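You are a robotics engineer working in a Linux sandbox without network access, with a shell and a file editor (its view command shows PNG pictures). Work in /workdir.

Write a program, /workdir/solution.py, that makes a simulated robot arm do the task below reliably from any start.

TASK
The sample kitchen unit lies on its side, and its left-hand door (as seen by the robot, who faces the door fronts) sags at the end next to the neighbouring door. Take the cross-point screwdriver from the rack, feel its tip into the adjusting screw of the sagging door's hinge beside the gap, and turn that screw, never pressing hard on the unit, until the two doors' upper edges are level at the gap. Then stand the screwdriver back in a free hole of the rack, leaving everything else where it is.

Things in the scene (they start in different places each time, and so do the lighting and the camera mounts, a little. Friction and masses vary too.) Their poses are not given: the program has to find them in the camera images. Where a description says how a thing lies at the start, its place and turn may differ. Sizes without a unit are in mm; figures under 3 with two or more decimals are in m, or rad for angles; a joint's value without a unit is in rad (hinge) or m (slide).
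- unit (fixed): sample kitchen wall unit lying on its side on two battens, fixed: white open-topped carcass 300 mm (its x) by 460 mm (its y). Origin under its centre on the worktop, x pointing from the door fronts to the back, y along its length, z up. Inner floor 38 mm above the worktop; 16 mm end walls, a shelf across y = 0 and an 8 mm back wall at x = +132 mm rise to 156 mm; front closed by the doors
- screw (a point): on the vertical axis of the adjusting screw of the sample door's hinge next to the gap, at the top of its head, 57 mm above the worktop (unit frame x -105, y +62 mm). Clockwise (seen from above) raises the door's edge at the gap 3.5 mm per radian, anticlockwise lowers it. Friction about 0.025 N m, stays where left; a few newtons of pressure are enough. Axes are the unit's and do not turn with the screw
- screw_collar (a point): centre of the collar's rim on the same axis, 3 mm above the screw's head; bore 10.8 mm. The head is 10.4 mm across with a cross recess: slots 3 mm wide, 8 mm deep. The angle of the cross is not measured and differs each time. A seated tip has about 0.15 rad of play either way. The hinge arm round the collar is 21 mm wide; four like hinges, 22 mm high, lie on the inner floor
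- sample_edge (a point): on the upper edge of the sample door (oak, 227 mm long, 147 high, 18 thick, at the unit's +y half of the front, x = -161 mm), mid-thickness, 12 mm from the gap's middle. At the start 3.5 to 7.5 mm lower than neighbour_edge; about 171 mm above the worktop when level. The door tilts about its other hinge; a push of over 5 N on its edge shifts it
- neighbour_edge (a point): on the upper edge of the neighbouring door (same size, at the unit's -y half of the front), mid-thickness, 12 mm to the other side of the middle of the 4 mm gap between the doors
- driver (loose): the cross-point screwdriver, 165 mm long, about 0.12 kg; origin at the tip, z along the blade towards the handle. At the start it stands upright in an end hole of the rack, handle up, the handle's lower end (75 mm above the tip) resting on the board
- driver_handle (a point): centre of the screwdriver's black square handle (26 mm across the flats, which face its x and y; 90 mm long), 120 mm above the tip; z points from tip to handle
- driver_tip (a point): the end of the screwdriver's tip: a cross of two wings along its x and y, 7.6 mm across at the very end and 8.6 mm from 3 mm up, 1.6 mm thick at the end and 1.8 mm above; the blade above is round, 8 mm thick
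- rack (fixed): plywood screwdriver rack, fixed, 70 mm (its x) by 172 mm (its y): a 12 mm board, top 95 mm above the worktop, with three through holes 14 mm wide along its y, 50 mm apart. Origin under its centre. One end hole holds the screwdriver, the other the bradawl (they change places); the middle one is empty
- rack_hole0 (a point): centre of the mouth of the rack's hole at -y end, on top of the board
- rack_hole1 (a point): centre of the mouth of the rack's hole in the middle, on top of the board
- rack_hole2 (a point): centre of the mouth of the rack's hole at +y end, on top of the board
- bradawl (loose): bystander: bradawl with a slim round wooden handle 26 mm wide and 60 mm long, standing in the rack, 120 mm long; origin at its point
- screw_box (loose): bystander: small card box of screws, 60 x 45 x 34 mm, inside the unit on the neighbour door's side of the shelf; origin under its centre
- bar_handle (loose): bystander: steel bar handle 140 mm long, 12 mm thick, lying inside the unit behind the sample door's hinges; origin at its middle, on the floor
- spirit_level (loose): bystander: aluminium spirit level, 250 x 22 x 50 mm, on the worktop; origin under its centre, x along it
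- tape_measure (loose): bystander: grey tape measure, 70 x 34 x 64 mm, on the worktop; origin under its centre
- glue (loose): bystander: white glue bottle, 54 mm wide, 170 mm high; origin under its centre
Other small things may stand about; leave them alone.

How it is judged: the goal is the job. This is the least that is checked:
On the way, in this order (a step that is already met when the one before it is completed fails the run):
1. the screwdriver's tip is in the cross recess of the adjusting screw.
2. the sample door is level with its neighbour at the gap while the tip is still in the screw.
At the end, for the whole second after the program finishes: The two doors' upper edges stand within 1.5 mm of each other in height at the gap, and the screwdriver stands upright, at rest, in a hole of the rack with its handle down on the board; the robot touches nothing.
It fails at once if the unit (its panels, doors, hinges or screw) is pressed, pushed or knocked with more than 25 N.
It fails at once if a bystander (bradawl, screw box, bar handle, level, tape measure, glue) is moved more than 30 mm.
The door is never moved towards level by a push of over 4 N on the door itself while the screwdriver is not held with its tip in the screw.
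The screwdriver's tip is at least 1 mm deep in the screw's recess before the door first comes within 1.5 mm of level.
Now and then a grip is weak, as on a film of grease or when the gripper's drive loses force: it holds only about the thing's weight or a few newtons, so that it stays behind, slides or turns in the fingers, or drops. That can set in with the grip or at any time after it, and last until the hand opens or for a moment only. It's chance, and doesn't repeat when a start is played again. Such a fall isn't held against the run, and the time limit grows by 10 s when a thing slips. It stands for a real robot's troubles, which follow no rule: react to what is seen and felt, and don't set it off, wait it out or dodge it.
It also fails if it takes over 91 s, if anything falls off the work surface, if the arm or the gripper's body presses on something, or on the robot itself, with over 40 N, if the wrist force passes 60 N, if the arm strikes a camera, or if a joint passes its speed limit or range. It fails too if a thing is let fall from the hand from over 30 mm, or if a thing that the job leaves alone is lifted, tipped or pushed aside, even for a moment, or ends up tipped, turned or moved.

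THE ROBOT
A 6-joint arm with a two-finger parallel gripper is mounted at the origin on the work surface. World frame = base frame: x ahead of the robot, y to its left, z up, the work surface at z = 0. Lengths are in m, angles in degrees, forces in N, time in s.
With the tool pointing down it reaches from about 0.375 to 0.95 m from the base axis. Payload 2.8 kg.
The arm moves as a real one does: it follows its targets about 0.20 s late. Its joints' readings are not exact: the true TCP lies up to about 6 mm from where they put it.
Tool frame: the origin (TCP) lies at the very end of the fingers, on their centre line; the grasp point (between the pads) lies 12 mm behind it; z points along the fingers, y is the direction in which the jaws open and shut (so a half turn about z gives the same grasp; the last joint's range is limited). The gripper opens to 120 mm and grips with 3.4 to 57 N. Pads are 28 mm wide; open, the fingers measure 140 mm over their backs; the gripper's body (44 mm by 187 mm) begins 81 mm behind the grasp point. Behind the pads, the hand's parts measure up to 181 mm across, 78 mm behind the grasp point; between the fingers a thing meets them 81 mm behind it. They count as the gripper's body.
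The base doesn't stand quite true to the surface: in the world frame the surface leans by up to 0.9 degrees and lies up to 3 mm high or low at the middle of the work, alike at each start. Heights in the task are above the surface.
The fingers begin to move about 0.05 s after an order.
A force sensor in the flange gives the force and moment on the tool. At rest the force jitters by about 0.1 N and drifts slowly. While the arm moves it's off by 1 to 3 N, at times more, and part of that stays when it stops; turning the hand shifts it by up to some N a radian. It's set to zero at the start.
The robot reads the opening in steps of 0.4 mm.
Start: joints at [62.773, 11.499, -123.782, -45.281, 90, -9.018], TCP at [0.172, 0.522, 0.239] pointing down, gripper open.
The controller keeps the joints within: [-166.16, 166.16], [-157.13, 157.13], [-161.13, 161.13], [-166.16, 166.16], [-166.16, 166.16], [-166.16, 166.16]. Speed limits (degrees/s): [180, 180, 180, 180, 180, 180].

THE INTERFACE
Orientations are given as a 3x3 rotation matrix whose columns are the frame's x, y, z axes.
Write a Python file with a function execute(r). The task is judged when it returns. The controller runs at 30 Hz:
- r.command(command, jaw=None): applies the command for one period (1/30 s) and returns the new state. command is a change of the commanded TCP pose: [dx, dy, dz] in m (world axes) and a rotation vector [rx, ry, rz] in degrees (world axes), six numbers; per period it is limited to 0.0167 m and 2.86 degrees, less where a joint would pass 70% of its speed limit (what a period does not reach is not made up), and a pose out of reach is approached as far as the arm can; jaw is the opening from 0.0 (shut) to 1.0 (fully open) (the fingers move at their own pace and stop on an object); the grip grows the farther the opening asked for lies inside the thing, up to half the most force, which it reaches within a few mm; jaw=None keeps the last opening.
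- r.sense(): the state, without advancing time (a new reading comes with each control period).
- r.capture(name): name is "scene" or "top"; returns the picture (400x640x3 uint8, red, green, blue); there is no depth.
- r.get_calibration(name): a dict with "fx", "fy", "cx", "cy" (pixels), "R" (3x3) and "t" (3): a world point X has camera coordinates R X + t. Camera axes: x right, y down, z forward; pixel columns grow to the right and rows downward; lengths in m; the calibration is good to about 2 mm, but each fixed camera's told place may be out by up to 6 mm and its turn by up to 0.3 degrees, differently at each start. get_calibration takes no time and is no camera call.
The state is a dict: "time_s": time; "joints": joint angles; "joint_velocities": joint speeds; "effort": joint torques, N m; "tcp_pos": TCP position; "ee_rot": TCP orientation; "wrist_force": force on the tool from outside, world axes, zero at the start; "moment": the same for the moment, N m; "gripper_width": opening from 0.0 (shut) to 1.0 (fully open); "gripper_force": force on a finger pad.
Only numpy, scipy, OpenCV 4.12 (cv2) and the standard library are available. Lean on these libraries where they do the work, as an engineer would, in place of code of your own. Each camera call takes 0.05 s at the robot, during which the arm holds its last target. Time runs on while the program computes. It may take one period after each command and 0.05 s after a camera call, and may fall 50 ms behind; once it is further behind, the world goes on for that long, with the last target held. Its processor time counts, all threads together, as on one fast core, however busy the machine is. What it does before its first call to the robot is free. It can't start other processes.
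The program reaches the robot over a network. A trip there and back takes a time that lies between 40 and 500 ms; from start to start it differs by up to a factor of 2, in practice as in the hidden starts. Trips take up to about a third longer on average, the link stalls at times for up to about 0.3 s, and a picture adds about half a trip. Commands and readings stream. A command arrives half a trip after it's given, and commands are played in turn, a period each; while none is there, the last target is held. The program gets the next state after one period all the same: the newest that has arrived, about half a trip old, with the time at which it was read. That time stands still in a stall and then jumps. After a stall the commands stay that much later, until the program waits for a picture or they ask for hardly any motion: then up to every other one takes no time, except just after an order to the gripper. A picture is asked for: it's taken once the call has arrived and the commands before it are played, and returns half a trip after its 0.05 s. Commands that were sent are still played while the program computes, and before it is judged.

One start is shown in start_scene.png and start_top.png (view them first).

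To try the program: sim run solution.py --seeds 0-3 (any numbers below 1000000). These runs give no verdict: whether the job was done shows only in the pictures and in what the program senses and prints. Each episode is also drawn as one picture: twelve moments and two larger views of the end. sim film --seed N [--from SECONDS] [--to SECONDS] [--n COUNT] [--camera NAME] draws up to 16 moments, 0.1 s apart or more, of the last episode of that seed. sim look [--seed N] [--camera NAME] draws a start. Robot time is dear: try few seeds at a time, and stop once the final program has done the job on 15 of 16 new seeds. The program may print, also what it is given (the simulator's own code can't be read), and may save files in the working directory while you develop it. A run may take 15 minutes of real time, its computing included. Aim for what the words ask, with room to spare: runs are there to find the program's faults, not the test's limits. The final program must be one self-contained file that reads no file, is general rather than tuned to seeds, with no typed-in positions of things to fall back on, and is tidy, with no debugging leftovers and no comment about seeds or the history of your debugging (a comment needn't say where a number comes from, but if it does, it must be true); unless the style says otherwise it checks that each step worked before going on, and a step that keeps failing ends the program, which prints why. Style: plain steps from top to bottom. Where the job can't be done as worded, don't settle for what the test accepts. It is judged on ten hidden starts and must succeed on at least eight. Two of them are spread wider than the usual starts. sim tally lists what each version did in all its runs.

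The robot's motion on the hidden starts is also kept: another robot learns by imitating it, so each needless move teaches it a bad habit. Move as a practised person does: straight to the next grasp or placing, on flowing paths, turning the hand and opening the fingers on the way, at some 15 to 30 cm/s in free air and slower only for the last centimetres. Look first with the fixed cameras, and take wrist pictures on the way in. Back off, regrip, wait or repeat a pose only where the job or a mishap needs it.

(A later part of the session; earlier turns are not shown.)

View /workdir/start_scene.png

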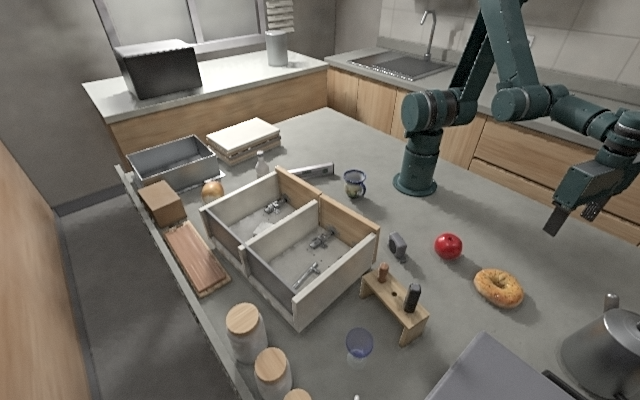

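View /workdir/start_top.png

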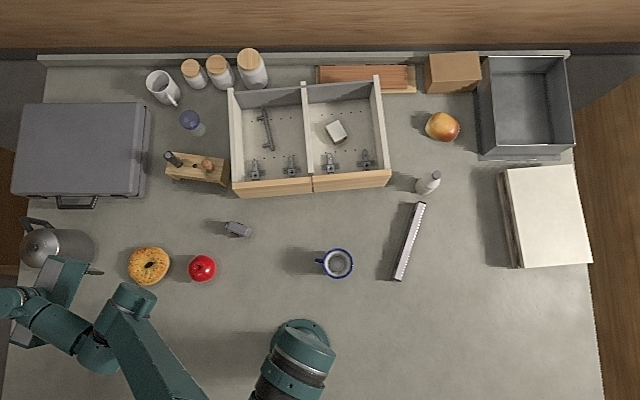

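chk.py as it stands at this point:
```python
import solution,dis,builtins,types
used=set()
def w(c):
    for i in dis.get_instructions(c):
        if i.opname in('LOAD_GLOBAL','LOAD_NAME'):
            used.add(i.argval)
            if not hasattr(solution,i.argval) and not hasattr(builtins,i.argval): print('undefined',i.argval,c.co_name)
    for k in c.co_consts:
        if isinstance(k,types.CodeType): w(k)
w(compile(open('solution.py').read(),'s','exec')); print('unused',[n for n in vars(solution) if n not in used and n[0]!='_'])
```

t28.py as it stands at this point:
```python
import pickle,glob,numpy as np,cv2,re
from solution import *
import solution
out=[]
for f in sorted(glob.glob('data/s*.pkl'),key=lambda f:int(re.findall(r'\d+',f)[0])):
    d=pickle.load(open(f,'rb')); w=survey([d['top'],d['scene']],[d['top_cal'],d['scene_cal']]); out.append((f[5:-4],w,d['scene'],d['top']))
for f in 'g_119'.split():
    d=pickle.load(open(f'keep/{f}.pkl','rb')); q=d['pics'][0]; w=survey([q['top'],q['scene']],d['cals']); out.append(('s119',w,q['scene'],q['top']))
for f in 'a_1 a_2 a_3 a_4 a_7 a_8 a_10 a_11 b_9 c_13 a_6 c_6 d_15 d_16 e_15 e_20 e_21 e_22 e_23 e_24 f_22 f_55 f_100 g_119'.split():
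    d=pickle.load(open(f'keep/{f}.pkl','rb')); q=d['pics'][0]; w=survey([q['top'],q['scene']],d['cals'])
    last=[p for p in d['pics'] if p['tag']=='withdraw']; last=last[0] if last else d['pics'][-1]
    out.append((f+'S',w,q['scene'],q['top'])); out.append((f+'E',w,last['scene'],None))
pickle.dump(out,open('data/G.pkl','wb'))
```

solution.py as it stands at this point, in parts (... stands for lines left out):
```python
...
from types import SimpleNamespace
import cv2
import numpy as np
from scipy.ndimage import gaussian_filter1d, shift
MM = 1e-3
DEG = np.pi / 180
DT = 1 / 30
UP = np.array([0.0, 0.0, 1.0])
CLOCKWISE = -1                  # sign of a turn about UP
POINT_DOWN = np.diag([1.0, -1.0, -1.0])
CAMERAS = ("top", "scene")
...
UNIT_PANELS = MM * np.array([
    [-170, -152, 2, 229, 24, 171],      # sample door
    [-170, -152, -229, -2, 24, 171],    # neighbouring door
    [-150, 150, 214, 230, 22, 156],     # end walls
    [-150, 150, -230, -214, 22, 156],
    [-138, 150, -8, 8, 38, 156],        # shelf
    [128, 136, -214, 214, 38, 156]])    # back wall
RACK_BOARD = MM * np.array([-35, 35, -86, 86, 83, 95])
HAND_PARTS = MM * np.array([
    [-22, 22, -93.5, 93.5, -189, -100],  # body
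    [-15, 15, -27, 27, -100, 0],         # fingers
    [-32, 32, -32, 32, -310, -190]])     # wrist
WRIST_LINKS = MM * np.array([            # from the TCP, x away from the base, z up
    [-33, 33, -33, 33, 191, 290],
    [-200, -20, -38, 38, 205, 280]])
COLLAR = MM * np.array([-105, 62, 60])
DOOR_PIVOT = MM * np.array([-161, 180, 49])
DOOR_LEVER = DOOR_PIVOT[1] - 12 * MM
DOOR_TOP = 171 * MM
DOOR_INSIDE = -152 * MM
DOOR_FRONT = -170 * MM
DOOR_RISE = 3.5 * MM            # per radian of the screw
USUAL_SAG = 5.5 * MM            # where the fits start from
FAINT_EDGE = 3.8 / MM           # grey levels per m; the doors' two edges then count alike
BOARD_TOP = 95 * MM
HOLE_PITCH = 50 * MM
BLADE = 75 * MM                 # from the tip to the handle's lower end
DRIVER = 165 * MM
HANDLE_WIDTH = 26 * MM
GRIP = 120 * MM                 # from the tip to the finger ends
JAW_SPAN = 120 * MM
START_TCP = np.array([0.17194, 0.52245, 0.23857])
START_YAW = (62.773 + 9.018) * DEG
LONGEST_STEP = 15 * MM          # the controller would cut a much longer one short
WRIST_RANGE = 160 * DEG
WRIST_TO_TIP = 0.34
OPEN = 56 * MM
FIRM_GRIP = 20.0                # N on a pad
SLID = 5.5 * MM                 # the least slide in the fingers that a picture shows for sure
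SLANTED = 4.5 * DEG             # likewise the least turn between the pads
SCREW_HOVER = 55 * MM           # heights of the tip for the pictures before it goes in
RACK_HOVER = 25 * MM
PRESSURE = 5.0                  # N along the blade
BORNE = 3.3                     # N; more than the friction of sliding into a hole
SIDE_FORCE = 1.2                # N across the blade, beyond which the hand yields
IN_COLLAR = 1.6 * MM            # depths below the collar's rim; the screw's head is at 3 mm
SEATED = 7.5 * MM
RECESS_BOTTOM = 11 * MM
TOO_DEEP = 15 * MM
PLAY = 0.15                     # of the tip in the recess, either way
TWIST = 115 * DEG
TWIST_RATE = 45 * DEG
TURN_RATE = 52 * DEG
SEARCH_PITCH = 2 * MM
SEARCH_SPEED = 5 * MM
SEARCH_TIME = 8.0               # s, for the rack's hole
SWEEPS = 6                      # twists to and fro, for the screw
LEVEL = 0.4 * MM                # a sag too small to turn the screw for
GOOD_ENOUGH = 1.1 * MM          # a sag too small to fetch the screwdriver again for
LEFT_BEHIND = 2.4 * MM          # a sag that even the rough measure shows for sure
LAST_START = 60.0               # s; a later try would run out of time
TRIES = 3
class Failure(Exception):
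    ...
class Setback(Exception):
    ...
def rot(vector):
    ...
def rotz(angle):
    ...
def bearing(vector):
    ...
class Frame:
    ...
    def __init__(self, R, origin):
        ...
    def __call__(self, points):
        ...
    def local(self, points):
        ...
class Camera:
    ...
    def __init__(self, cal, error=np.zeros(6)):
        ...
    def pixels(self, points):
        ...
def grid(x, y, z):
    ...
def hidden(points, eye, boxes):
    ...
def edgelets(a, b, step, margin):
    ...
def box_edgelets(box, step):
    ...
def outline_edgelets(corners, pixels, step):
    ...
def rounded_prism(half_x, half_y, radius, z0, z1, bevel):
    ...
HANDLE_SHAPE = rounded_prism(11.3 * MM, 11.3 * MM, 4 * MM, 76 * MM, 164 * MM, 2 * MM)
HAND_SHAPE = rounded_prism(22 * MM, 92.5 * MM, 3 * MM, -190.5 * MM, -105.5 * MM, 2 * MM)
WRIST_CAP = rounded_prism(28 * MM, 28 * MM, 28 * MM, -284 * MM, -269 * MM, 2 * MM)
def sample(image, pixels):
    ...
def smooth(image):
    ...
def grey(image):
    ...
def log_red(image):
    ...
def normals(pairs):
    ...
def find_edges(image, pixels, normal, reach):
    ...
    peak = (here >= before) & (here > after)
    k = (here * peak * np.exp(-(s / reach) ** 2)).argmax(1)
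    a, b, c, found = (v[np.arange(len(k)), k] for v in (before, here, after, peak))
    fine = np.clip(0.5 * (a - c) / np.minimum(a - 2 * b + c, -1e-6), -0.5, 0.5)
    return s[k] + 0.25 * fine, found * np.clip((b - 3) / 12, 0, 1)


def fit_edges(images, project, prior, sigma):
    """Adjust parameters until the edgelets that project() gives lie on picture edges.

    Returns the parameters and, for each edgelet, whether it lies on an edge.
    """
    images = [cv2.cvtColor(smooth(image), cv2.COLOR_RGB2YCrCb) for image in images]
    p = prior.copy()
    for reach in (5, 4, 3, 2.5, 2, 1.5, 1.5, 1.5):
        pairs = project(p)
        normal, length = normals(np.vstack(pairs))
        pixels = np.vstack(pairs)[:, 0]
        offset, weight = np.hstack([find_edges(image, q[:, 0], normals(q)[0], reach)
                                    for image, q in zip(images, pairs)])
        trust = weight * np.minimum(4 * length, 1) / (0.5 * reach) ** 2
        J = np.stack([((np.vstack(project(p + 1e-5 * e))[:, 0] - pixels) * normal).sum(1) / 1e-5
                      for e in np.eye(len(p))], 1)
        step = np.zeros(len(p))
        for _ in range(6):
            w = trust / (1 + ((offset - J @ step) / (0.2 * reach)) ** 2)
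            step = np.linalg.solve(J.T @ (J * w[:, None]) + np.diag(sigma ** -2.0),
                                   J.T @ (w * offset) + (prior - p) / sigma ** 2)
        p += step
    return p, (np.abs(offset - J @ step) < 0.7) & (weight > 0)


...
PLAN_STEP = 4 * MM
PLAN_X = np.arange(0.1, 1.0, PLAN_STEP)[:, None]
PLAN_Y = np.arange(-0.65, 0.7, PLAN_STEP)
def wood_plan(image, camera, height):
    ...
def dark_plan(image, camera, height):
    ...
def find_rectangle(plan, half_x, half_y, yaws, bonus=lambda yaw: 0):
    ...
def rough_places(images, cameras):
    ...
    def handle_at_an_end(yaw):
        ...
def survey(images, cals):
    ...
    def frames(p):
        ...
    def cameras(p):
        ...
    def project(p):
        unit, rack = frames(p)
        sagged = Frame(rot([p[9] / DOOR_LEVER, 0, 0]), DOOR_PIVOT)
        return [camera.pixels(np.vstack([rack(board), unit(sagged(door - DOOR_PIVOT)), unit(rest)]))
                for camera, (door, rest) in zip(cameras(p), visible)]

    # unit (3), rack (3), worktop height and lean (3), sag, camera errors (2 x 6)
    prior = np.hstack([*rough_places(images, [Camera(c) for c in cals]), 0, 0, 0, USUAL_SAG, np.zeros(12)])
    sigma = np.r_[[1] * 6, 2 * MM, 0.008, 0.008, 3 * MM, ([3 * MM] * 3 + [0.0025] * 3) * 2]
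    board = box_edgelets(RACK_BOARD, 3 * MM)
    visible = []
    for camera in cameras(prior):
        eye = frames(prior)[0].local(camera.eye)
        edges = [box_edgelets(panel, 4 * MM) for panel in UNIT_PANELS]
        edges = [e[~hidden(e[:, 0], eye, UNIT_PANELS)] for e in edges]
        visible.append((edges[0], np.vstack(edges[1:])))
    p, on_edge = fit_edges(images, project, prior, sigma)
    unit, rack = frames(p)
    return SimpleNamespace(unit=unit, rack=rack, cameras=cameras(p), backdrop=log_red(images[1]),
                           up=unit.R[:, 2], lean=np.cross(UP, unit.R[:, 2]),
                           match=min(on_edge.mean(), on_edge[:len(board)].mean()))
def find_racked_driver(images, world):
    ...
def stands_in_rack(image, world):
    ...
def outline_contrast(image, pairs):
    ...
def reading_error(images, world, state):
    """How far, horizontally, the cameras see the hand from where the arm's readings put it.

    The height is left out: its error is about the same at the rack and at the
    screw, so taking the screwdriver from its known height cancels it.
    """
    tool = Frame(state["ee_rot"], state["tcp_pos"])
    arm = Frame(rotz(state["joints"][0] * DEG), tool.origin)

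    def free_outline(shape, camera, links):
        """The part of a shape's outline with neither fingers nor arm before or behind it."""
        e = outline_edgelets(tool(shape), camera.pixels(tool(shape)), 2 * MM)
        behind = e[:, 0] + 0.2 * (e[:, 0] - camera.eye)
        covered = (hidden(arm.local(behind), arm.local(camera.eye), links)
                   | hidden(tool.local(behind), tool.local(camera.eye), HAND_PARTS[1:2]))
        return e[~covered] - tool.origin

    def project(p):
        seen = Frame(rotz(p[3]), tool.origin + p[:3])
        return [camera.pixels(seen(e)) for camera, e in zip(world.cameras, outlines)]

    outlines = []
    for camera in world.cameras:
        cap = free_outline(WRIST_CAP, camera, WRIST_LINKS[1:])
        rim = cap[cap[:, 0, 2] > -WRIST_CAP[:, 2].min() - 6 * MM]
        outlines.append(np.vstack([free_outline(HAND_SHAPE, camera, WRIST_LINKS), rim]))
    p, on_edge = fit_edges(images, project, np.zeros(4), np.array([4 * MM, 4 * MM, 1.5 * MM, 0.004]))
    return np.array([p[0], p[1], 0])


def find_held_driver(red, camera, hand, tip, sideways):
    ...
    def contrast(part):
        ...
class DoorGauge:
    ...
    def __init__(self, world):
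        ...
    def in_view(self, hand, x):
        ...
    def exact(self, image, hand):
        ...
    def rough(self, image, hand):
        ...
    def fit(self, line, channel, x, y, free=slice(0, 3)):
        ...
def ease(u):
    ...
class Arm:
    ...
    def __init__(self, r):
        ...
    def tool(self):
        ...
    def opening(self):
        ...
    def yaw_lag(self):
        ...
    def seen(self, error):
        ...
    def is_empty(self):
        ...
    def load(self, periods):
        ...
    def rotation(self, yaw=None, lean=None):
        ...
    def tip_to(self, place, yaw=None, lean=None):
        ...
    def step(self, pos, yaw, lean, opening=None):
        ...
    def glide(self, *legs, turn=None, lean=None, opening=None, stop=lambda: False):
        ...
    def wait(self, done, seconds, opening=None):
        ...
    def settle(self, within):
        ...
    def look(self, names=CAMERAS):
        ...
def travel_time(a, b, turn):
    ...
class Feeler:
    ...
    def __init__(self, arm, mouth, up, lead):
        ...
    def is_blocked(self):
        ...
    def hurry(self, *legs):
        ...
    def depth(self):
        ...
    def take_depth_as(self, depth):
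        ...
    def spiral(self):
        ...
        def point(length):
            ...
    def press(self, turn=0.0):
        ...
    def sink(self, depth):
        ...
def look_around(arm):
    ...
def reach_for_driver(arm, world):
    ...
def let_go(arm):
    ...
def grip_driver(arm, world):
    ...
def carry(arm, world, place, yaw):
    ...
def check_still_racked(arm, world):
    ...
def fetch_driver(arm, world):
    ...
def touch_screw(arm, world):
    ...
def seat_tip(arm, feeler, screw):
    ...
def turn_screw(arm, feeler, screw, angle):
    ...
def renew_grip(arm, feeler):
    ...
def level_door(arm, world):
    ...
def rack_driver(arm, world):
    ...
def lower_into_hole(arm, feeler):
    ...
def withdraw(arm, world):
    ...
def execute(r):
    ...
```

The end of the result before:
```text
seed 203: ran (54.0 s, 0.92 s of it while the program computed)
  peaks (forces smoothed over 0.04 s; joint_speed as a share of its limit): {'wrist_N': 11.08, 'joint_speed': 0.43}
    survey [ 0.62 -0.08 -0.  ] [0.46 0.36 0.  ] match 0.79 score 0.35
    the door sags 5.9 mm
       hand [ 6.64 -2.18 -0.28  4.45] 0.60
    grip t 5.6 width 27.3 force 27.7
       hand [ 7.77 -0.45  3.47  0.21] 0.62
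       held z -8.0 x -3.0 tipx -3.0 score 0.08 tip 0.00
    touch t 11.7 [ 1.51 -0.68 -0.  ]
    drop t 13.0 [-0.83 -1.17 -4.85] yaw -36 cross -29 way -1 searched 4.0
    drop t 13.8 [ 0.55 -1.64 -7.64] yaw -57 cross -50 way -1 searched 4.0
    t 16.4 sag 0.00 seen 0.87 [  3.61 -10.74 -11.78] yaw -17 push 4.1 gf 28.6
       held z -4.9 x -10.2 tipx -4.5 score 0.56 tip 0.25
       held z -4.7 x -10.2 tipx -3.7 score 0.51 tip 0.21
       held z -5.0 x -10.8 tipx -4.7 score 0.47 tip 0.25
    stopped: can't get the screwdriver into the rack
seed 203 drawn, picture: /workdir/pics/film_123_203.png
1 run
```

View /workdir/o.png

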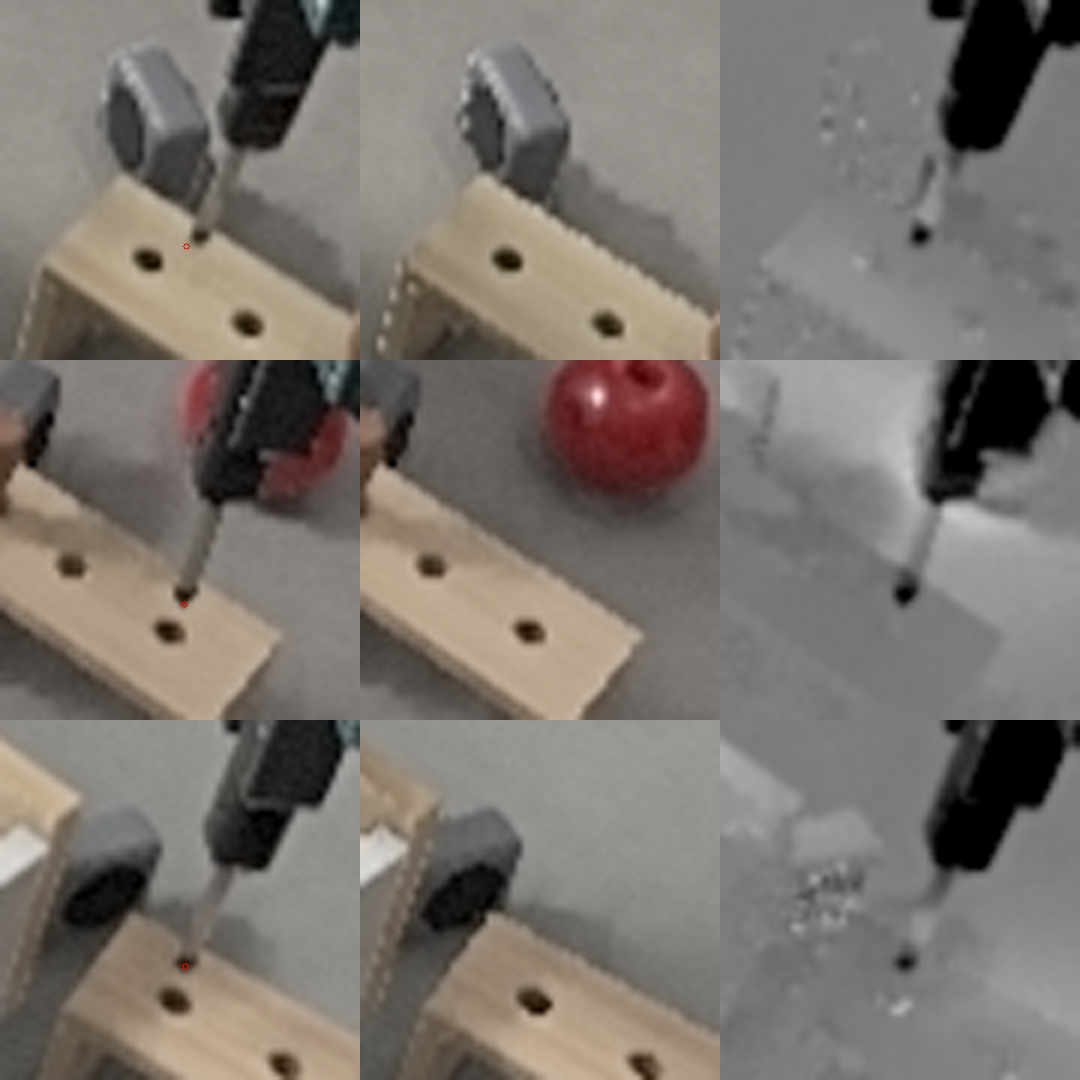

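```bash
cd /workdir && cat > t34.py <<'E'
import pickle,numpy as np,cv2,sys
from solution import *
np.set_printoptions(precision=3,suppress=True)
rows=[]
for f in sys.argv[1:]:
    d=pickle.load(open(f,'rb'))
    q,cals=(d['pics'][0],d['cals']) if 'pics' in d else (d,[d['top_cal'],d['scene_cal']])
    ims=[q['top'],q['scene']]; w=survey(ims,cals); C=[Camera(c) for c in cals]; u,r=rough_places(ims,C)
    print(f,r,w.rack.origin,bearing(w.rack.R[:,0]),[(a.eye-b.eye)*1e3 for a,b in zip(w.cameras,C)],w.match); row=[]
    for im,cam,c0 in zip(ims,w.cameras,C):
        x,y=cam.pixels(w.rack([0,0,.095])).astype(int); o=np.array([x-55,y-50]); v=cv2.resize(im[y-50:y+40,x-55:x+55],None,fx=6,fy=6,interpolation=cv2.INTER_CUBIC)
        e=np.vstack([box_edgelets(RACK_BOARD,5*MM)[:,0],grid(0,[-.05,0,.05],.095)])
        for P,col in((cam.pixels(w.rack(e)),(255,0,0)),(c0.pixels(Frame(rotz(r[2]),np.r_[r[:2],0])(e)),(0,0,255))):
            for p in P: cv2.circle(v,tuple(((p-o+.5)*6).astype(int).tolist()),2,col,-1)
        row.append(v)
    rows.append(np.hstack(row))
cv2.imwrite('o.png',np.vstack(rows)[...,::-1])
E
python3 t34.py keep/i_203.pkl data/s55.pkl
```

View /workdir/o.png

```text
keep/i_203.pkl [0.46  0.346 0.105] [0.456 0.357 0.002] 0.13375843418288688 [array([ 2.796,  1.966, -0.649]), array([-2.794, -1.966,  0.771])] 0.7891654465592972
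data/s55.pkl [ 0.436  0.382 -0.035] [0.436 0.386 0.002] 0.002421076587995609 [array([ 2.491, -0.458,  1.083]), array([-2.475,  0.459,  0.016])] 0.6959459459459459
```

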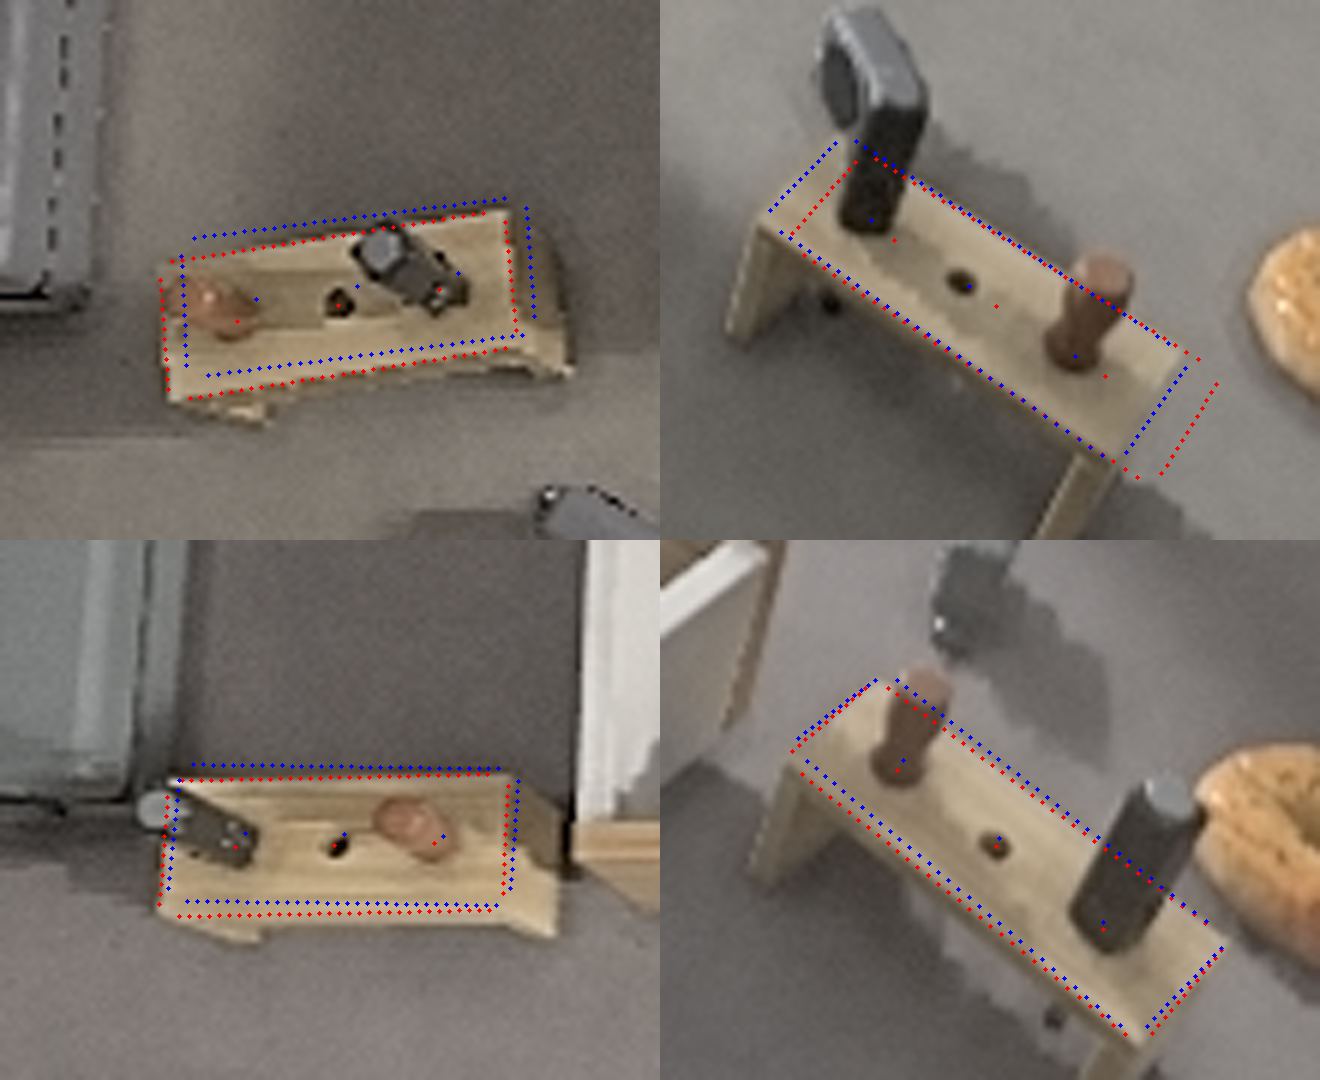

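```bash
cd /workdir && cp solution.py keep/solution_v22.py && python3 - <<'E'
s=open('solution_dbg.py').read()
def rep(a,b):
    global s
    assert s.count(a)==1,a; s=s.replace(a,b)
rep('''def fit_edges(images, project, prior, sigma):
    """Adjust parameters until the edgelets that project() gives lie on picture edges.

''','''def slide_edges(image, pixels, normal, reach):
    """Like find_edges, but all edgelets move as one, so that none is caught by a neighbouring edge."""
    a = np.arange(-reach, reach + 1)
    shifts = grid(a[:, None], a, 0)[..., :2].reshape(-1, 2)
    moved, half = pixels[::3] + shifts[:, None], 0.5 * normal[::3]
    g = np.sqrt((sample(image, moved + half) - sample(image, moved - half)) ** 2 @ [1, 3, 2])
    return normal @ shifts[np.sqrt(g).sum(1).argmax()], np.full(len(pixels), float(reach))


def fit_edges(images, project, prior, sigma, stages):
    """Adjust parameters until the edgelets that project() gives, a set per image, lie on edges.

''')
rep('''    for reach in (5, 4, 3, 2.5, 2, 1.5, 1.5, 1.5):
''','''    for search, reach in [*stages, *((find_edges, reach) for reach in (3, 2.5, 2, 1.5, 1.5, 1.5))]:
''')
rep("np.hstack([find_edges(image,","np.hstack([search(image,")
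rep('''        return [camera.pixels(np.vstack([rack(board), unit(sagged(door - DOOR_PIVOT)), unit(rest)]))
                for camera, (door, rest) in zip(cameras(p), visible)]
''','''        return [camera.pixels(rack(board)) for camera in cameras(p)] + [
            camera.pixels(unit(np.vstack([sagged(door - DOOR_PIVOT), rest])))
            for camera, (door, rest) in zip(cameras(p), visible)]
''')
rep("fit_edges(images, project, prior, sigma)\n","fit_edges(images * 2, project, prior, sigma,\n                           [(slide_edges, 10), (find_edges, 4), (find_edges, 3), (slide_edges, 10)])\n")
rep("on_edge[:len(board)]","on_edge[:2 * len(board)]")
rep("np.array([4 * MM, 4 * MM, 1.5 * MM, 0.004]))","np.array([4 * MM, 4 * MM, 1.5 * MM, 0.004]),\n                           [(find_edges, 5), (find_edges, 4)])")
open('solution_dbg.py','w').write(s)
E
grep -v '#DBG' solution_dbg.py > solution.py; python3 chk.py; nproc
cat > t35.py <<'E'
import os; os.environ['OMP_NUM_THREADS']=os.environ['OPENBLAS_NUM_THREADS']='1'
import pickle,glob,types,numpy as np,time,cv2,sys
from multiprocessing import Pool
import solution as N
cv2.setNumThreads(0)
O=types.ModuleType('o'); exec(open('keep/solution_v22.py').read(),O.__dict__)
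def key(w): return np.array([c.pixels(np.vstack([w.unit([N.COLLAR,[.1,-.2,.15]]),w.rack([0,0,.095])])) for c in w.cameras])
def job(f):
    d=pickle.load(open(f,'rb')); q,cals=(d['pics'][0],d['cals']) if 'pics' in d else (d,[d['top_cal'],d['scene_cal']]); ims=[q['top'],q['scene']]
    t=time.process_time(); w=N.survey(ims,cals); t=time.process_time()-t; t0=time.process_time(); wo=O.survey(ims,cals); t0=time.process_time()-t0; k=key(w); rng=np.random.default_rng(sum(map(ord,f))*7+len(f)); R=[]
    for i in range(6):
        cs=[]
        for c,cal in zip(w.cameras,cals):
            u=lambda:(lambda v:v/np.linalg.norm(v))(rng.normal(size=3)); Rm=c.R@N.rot(u()*.4*N.DEG); e=c.eye+u()*.008; cs.append(dict(cal,R=Rm,t=-Rm@e))
        a,b=O.survey(ims,cs),N.survey(ims,cs); R.append([np.abs(key(a)-k).max(),np.abs(key(b)-k).max(),b.match])
    return f,np.abs(key(wo)-k).max(),wo.match,w.match,N.find_racked_driver(ims,w).score,t0,t,np.array(R)
if __name__=='__main__':
    res=Pool().map(job,sorted(glob.glob('data/s*.pkl'))+['keep/g_119.pkl','keep/i_203.pkl']+glob.glob('keep/e_2*.pkl'))
    for r in res:
        if r[1]>.5 or r[-1][:,1].max()>1 or r[3]<.78 or r[4]<.5: print(r[0],np.round(r[1:-1],2),r[-1][:,1:].T.round(2))
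    R=np.vstack([r[-1] for r in res]); print('fail old/new',(R[:,:2]>1.5).sum(0),len(R),'time',np.mean([r[5:7] for r in res],0),'min match',min(r[3] for r in res))
E
time python3 t35.py
```

```text
unused ['execute']
4
data/s37.pkl [0.01 0.9  0.77 0.62 0.81 0.85] [[0.11 0.02 0.03 0.06 0.13 0.06]
 [0.76 0.77 0.77 0.76 0.76 0.77]]
keep/i_203.pkl [5.73 0.79 0.91 0.63 0.85 1.01] [[0.09 0.02 0.1  0.06 0.07 0.06]
 [0.91 0.91 0.91 0.91 0.9  0.91]]
keep/e_22.pkl [0.01 0.9  0.81 0.7  0.79 0.84] [[0.04 0.14 0.05 1.16 1.16 1.22]
 [0.81 0.8  0.81 0.79 0.81 0.8 ]]
fail old/new [42  0] 336 time [0.79946529 0.90596628] min match 0.7702702702702703

real	3m13.090s
user	10m50.508s
sys	0m21.703s
```

```bash
cd /workdir && cat > t36.py <<'E'
import os; os.environ['OMP_NUM_THREADS']=os.environ['OPENBLAS_NUM_THREADS']='1'
import pickle,glob,types,numpy as np,time,cv2,sys
from multiprocessing import Pool
import solution as N
cv2.setNumThreads(0); np.set_printoptions(precision=1,suppress=True,linewidth=200)
O=types.ModuleType('o'); exec(open('solution.py').read().replace('[(find_edges, 5), (find_edges, 4)]','[(slide_edges, 10)]'),O.__dict__)
def job(f):
    d=pickle.load(open(f,'rb')); P=d['pics']; w=N.survey([P[0]['top'],P[0]['scene']],d['cals']); out=[]
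    for p in [p for p in P[1:] if 'top' in p][:2]:
        ims=[p['top'],p['scene']]; e=N.reading_error(ims,w,p['s']); e2=O.reading_error(ims,w,p['s']); R=[]
        for a in np.arange(6)*np.pi/3:
            v=N.rotz(a)[:,0]*.013; s=dict(p['s'],tcp_pos=p['s']['tcp_pos']+e-v)
            R.append([np.linalg.norm(m.reading_error(ims,w,s)-v)*1e3 for m in(N,O)])
        out.append((f,e*1e3,e2*1e3,np.array(R)))
    return out
if __name__=='__main__':
    res=sum(Pool().map(job,sorted(glob.glob('keep/[adehi]_*.pkl'))+['keep/f_55.pkl']),[])
    for f,e,e2,R in res:
        if R.max()>1 or abs(e-e2).max()>.5 or '203' in f: print(f,e,e2,*R.T)
    R=np.vstack([r[-1] for r in res]); print((R>1.5).sum(0),len(R),np.sort([np.linalg.norm(r[1]) for r in res])[-8:])
E
python3 t36.py
```

```text
keep/a_1.pkl [0.7 5.5 0. ] [0.8 5.5 0. ] [ 0.1  0.1 15.9  0.1  0.1  4.3] [0.1 0.1 0.1 0.1 0.1 0.1]
keep/a_10.pkl [2.9 4.  0. ] [2.8 4.  0. ] [ 0.1  0.1 12.7  0.5  0.2 15.6] [0.1 0.1 0.1 0.3 0.2 0. ]
keep/a_11.pkl [ 0.4 -0.6  0. ] [ 0.4 -0.6  0. ] [0.1 3.3 0.1 0.1 0.1 0.1] [0.1 0.2 0.1 0.1 0.1 0.1]
keep/a_12.pkl [3.1 4.1 0. ] [3.1 4.1 0. ] [ 0.1  0.2  0.2 10.2  0.5  0.4] [0.1 0.2 0.1 0.4 0.5 0.4]
keep/a_2.pkl [3.  3.9 0. ] [3.  3.9 0. ] [ 0.3  0.3 15.6  0.9  0.7 11.2] [0.3 0.3 0.2 0.7 0.6 0.2]
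keep/a_3.pkl [2.2 2.8 0. ] [2.2 2.8 0. ] [ 0.1 14.5 12.3  0.2  0.2  0. ] [0.1 0.1 0.1 0.2 0.2 0. ]
keep/a_3.pkl [4.5 1.8 0. ] [4.4 1.8 0. ] [0.4 6.6 0.5 0.4 0.4 0.5] [0.3 0.7 0.2 0.4 0.4 0.5]
keep/a_4.pkl [-0.4  2.5  0. ] [-0.4  2.5  0. ] [ 0.6  0.2 11.3  2.9  2.3 12. ] [0.6 0.2 0.1 0.2 1.  0.6]
keep/a_5.pkl [3.2 2.6 0. ] [3.2 2.6 0. ] [0.3 0.2 0.  1.4 1.8 0.1] [0.2 0.2 0.  1.3 1.8 0. ]
keep/a_5.pkl [4.2 1.5 0. ] [4.2 1.5 0. ] [ 0.1  0.  13.   0.1  9.7  0.1] [0.1 0.1 0.1 0.1 0.1 0.1]
keep/a_6.pkl [2.2 2.6 0. ] [2.3 2.6 0. ] [ 4.7  4.8  0.   0.4  0.5 14.4] [0.3 0.2 0.  0.4 0.4 0.1]
keep/a_7.pkl [-2.2  1.6  0. ] [-2.2  1.6  0. ] [0.3 5.1 0.  0.2 0.1 0.1] [0.2 0.1 0.  0.2 0.1 0.1]
keep/a_7.pkl [1.  1.2 0. ] [1.  1.2 0. ] [0.1 0.1 0.1 0.2 4.9 0.1] [0.1 0.1 0.1 0.2 0.2 0.1]
keep/a_8.pkl [4.4 2.2 0. ] [4.2 2.2 0. ] [1.3 0.8 0.3 1.3 1.4 0.6] [1.2 0.7 0.3 1.3 1.3 0.4]
keep/a_8.pkl [ 4.4 -0.   0. ] [ 4.4 -0.   0. ] [ 5.7  5.7 14.5  0.1  0.2  0.1] [0.1 0.1 0.1 0.1 0.2 0.1]
keep/a_9.pkl [1.7 4.4 0. ] [1.7 4.4 0. ] [0.4 0.4 0.5 3.5 3.5 4.5] [0.4 0.4 0.5 3.5 3.5 0.2]
keep/a_9.pkl [4.6 4.5 0. ] [4.5 4.4 0. ] [ 0.1  0.1 15.8  0.3  5.5  0.2] [0.  0.1 0.1 0.3 0.4 0.1]
keep/d_14.pkl [-0.9  5.3  0. ] [-1.   5.3  0. ] [ 0.4  0.3 11.2  0.5  0.4 14.1] [0.3 0.3 0.  0.5 0.4 0.1]
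keep/d_15.pkl [0.3 2.4 0. ] [0.2 2.4 0. ] [ 0.1  0.1  9.2  0.2  0.2 11.5] [0.1 9.1 0.1 0.2 0.1 0.2]
keep/d_15.pkl [1.8 1.  0. ] [1.8 1.  0. ] [ 0.1  0.2  0.1  0.3  5.8 12.6] [0.2 0.2 0.1 0.4 0.3 0.1]
keep/d_16.pkl [0.3 2.5 0. ] [0.2 2.5 0. ] [1.2 1.2 0.3 0.3 0.3 8.8] [1.  0.9 0.2 0.3 0.3 0.1]
keep/d_16.pkl [1.3 1.  0. ] [1.3 1.  0. ] [ 0.2  0.2 15.1  0.2  0.4  0.2] [0.1 0.2 0.1 0.2 0.3 0.2]
keep/d_17.pkl [1.6 5.6 0. ] [1.6 5.6 0. ] [0.4 0.8 0.1 1.8 1.9 0.5] [ 0.4  0.7  0.1 17.4 30.2  0.5]
keep/d_17.pkl [3.3 4.8 0. ] [3.3 4.8 0. ] [0.  5.9 5.5 0.2 6.9 0.1] [0.1 0.1 0.  0.2 0.2 0.1]
keep/e_15.pkl [0.1 2.5 0. ] [0.1 2.5 0. ] [ 0.1  0.   0.1  0.2  0.1 11.4] [0.1 0.  0.1 0.2 0.1 0.2]
keep/e_15.pkl [1.7 0.9 0. ] [1.8 1.  0. ] [ 0.2  0.2  0.1  0.3  0.3 12.9] [0.2 0.2 0.1 0.4 0.3 0.1]
keep/e_20.pkl [ 2.2 -0.3  0. ] [ 2.2 -0.3  0. ] [ 0.1  0.1 16.   0.2  0.1  0.1] [0.1 0.1 0.1 0.2 0.1 0. ]
keep/e_20.pkl [ 3.6 -0.7  0. ] [ 3.6 -0.8  0. ] [0.2 6.  5.8 0.3 9.7 0.1] [0.1 0.2 0.1 0.3 0.2 0.1]
keep/e_21.pkl [2.4 3.1 0. ] [2.5 3.1 0. ] [ 0.   0.1 16.4  0.5  1.1  0.2] [0.  0.1 0.1 0.6 1.1 0.3]
keep/e_21.pkl [3.3 2.3 0. ] [3.3 2.3 0. ] [0.1 5.2 0.  0.1 0.1 0. ] [0.1 0.1 0.  0.1 0.1 0. ]
keep/e_23.pkl [0.2 1.2 0. ] [0.3 1.2 0. ] [ 0.1  0.1 16.1  0.5  0.4  0.2] [0.1 0.1 0.1 0.5 0.3 0.4]
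keep/h_100.pkl [2.  0.4 0. ] [2.1 0.4 0. ] [0.2 0.1 0.3 1.  1.  0.2] [0.2 0.1 0.3 1.  1.  0.2]
keep/h_119.pkl [0.4 2.2 0. ] [0.4 2.2 0. ] [6.4 6.4 6.2 0.2 0.1 0. ] [0.1 0.1 0.1 0.2 0.1 0. ]
keep/h_119.pkl [1.7 2.5 0. ] [1.7 2.5 0. ] [ 0.3  7.  14.6  0.5 15.   0.2] [0.2 0.2 0.1 0.5 0.7 0.2]
keep/h_40.pkl [-0.7  4.   0. ] [-0.8  3.9  0. ] [0.2 9.  0.2 2.8 1.9 0.3] [0.3 0.2 0.3 2.4 1.9 0.1]
keep/h_40.pkl [2.2 2.5 0. ] [2.3 2.5 0. ] [0.  4.9 0.  0.1 0.2 0.1] [0.1 0.  0.  0.1 0.2 0.1]
keep/i_203.pkl [4.2 2.8 0. ] [4.2 2.8 0. ] [ 0.2  0.1 15.9  0.2  0.2 13.2] [0.2 0.1 0.3 0.2 0.1 0. ]
keep/i_203.pkl [5.4 2.8 0. ] [5.4 2.8 0. ] [0.  0.  0.1 0.2 0.1 0.1] [0.  0.  0.1 0.1 0.2 0.1]
keep/f_55.pkl [1.1 2.4 0. ] [1.1 2.4 0. ] [ 0.3  0.3  4.7  0.5 16.1  0.1] [0.3 0.3 0.1 0.5 0.6 0.1]
[67  8] 324 [5.5 5.6 5.8 5.9 6.1 6.3 6.4 8.7]
```

```bash
cd /workdir && sed -i 's/\[(find_edges, 5), (find_edges, 4)\]/[(slide_edges, 10)]/' solution_dbg.py && python3 - <<'E'
s=open('/workdir/solution_dbg.py').read()
a='''    Returns the parameters and, for each edgelet, whether it lies on an edge.
'''
assert a in s
s=s.replace(a,'''    The stages are the coarse searches to begin with, each with its reach in pixels.
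'''+a)
open('/workdir/solution_dbg.py','w').write(s)
E
grep -v '#DBG' solution_dbg.py > solution.py; python3 chk.py; sim run solution.py --seeds 203,300-302 | grep -v -e drawn -e printed
```

```text
unused ['execute']
seed 203: ran (28.01 s, 0.92 s of it while the program computed)
  peaks (forces smoothed over 0.04 s; joint_speed as a share of its limit): {'wrist_N': 12.27, 'joint_speed': 0.4}
    the door sags 6.1 mm
    the doors' edges are 0.7 mm apart
    done
seed 300: ran (26.88 s, 0.97 s of it while the program computed)
  peaks (forces smoothed over 0.04 s; joint_speed as a share of its limit): {'wrist_N': 17.84, 'joint_speed': 0.46}
    the door sags 4.9 mm
    the doors' edges are 0.0 mm apart
    done
seed 301: ran (27.55 s, 0.97 s of it while the program computed)
  peaks (forces smoothed over 0.04 s; joint_speed as a share of its limit): {'wrist_N': 10.89, 'joint_speed': 0.37}
    the door sags 4.9 mm
    the doors' edges are 0.2 mm apart
    done
seed 302: ran (26.57 s, 0.86 s of it while the program computed)
  peaks (forces smoothed over 0.04 s; joint_speed as a share of its limit): {'wrist_N': 12.47, 'joint_speed': 0.49}
    the door sags 6.0 mm
    the doors' edges are 0.2 mm apart
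    done
4 run
```

```bash
cd /workdir && sim run solution.py --seeds 303-308 | grep -v -e drawn -e printed
```

```text
seed 303: ran (27.84 s, 0.93 s of it while the program computed)
  peaks (forces smoothed over 0.04 s; joint_speed as a share of its limit): {'wrist_N': 12.68, 'joint_speed': 0.36}
    the door sags 3.9 mm
    the doors' edges are 0.1 mm apart
    done
seed 304: ran (25.96 s, 0.97 s of it while the program computed)
  peaks (forces smoothed over 0.04 s; joint_speed as a share of its limit): {'wrist_N': 11.0, 'joint_speed': 0.47}
    the door sags 6.3 mm
    the doors' edges are 0.2 mm apart
    done
seed 305: ran (28.2 s, 0.97 s of it while the program computed)
  peaks (forces smoothed over 0.04 s; joint_speed as a share of its limit): {'wrist_N': 11.01, 'joint_speed': 0.45}
    the door sags 6.8 mm
    the doors' edges are 0.6 mm apart
    done
seed 306: ran (26.63 s, 0.92 s of it while the program computed)
  peaks (forces smoothed over 0.04 s; joint_speed as a share of its limit): {'wrist_N': 10.05, 'joint_speed': 0.44}
    the door sags 4.7 mm
    the doors' edges are 0.1 mm apart
    done
seed 307: ran (26.9 s, 0.82 s of it while the program computed)
  peaks (forces smoothed over 0.04 s; joint_speed as a share of its limit): {'wrist_N': 9.2, 'joint_speed': 0.5}
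    the door sags 5.5 mm
    the doors' edges are 0.3 mm apart
    done
seed 308: ran (25.51 s, 0.92 s of it while the program computed)
  peaks (forces smoothed over 0.04 s; joint_speed as a share of its limit): {'wrist_N': 20.33, 'joint_speed': 0.42}
    the door sags 5.9 mm
    the doors' edges are 0.5 mm apart
    done
6 run
```

```bash
cd /workdir && sim run solution.py --seeds 309-315 | grep -v -e printed; sim tally | tail -6
```

```text
seed 309: ran (28.32 s, 1.02 s of it while the program computed)
  peaks (forces smoothed over 0.04 s; joint_speed as a share of its limit): {'wrist_N': 12.48, 'joint_speed': 0.38}
    the door sags 6.0 mm
    the doors' edges are 0.2 mm apart
    done
seed 310: ran (28.66 s, 1.0 s of it while the program computed)
  peaks (forces smoothed over 0.04 s; joint_speed as a share of its limit): {'wrist_N': 14.84, 'joint_speed': 0.49}
    the door sags 5.6 mm
    the doors' edges are 0.3 mm apart
    done
seed 311: ran (30.92 s, 1.02 s of it while the program computed)
  peaks (forces smoothed over 0.04 s; joint_speed as a share of its limit): {'wrist_N': 13.76, 'joint_speed': 0.41}
    the door sags 6.3 mm
    the doors' edges are 0.3 mm apart
    done
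seed 312: ran (26.95 s, 1.03 s of it while the program computed)
  peaks (forces smoothed over 0.04 s; joint_speed as a share of its limit): {'wrist_N': 13.9, 'joint_speed': 0.37}
    the door sags 5.1 mm
    the doors' edges are 0.2 mm apart
    done
seed 313: ran (28.9 s, 0.83 s of it while the program computed)
  peaks (forces smoothed over 0.04 s; joint_speed as a share of its limit): {'wrist_N': 7.07, 'joint_speed': 0.51}
    the door sags 4.7 mm
    the doors' edges are 0.3 mm apart
    done
seed 314: ran (30.75 s, 0.83 s of it while the program computed)
  peaks (forces smoothed over 0.04 s; joint_speed as a share of its limit): {'wrist_N': 11.14, 'joint_speed': 0.38}
    the door sags 6.6 mm
    the doors' edges are 0.3 mm apart
    done
seed 315: ran (29.37 s, 0.88 s of it while the program computed)
  peaks (forces smoothed over 0.04 s; joint_speed as a share of its limit): {'wrist_N': 8.56, 'joint_speed': 0.52}
    the door sags 3.9 mm
    the doors' edges are 0.3 mm apart
    done
seed 309 drawn, picture: /workdir/pics/film_140_309.png
seed 310 drawn, picture: /workdir/pics/film_140_310.png
seed 311 drawn, picture: /workdir/pics/film_140_311.png
seed 312 drawn, picture: /workdir/pics/film_140_312.png
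seed 313 drawn, picture: /workdir/pics/film_140_313.png
seed 314 drawn, picture: /workdir/pics/film_140_314.png
seed 315 drawn, picture: /workdir/pics/film_140_315.png
7 run
version 20, solution.py: 16 runs, on seeds 106-121; peak wrist force 19 N, highest fall 0 mm, largest shift of a thing to be left alone 0 mm
version 21, f3t.py: 1 runs, on seeds 119; peak wrist force 7 N, highest fall 0 mm, largest shift of a thing to be left alone 0 mm
version 22, f3t.py: 3 runs, on seeds 40,100,119; peak wrist force 15 N, highest fall 0 mm, largest shift of a thing to be left alone 0 mm
version 23, solution.py: 8 runs, on seeds 200-207; peak wrist force 17 N, highest fall 0 mm, largest shift of a thing to be left alone 0 mm
version 24, v.py: 1 runs, on seeds 203; peak wrist force 11 N, highest fall 0 mm, largest shift of a thing to be left alone 0 mm
version 25, solution.py as it stands: 17 runs, on seeds 203,300-315; peak wrist force 20 N, highest fall 0 mm, largest shift of a thing to be left alone 0 mm
```

View /workdir/pics/film_140_311.png

```bash
cd /workdir && grep -n -i 'seed\|DBG\|open(\|pickle' solution.py; grep -n '^import\|^from' solution.py; wc -l solution.py
```

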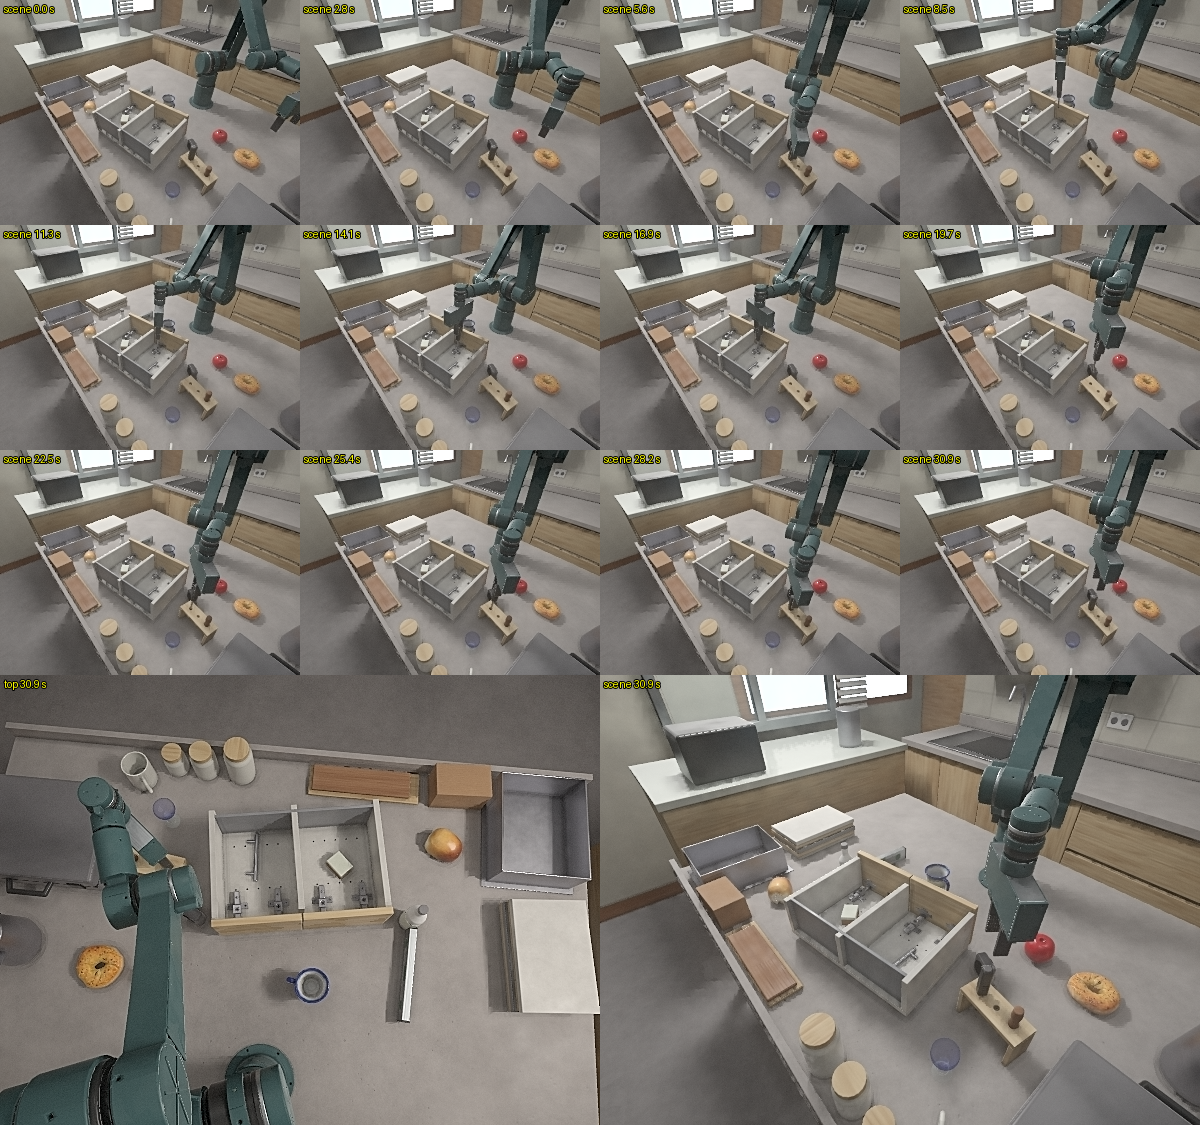

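```text
7:from types import SimpleNamespace
9:import cv2
10:import numpy as np
11:from scipy.ndimage import gaussian_filter1d, shift
946 solution.py
```

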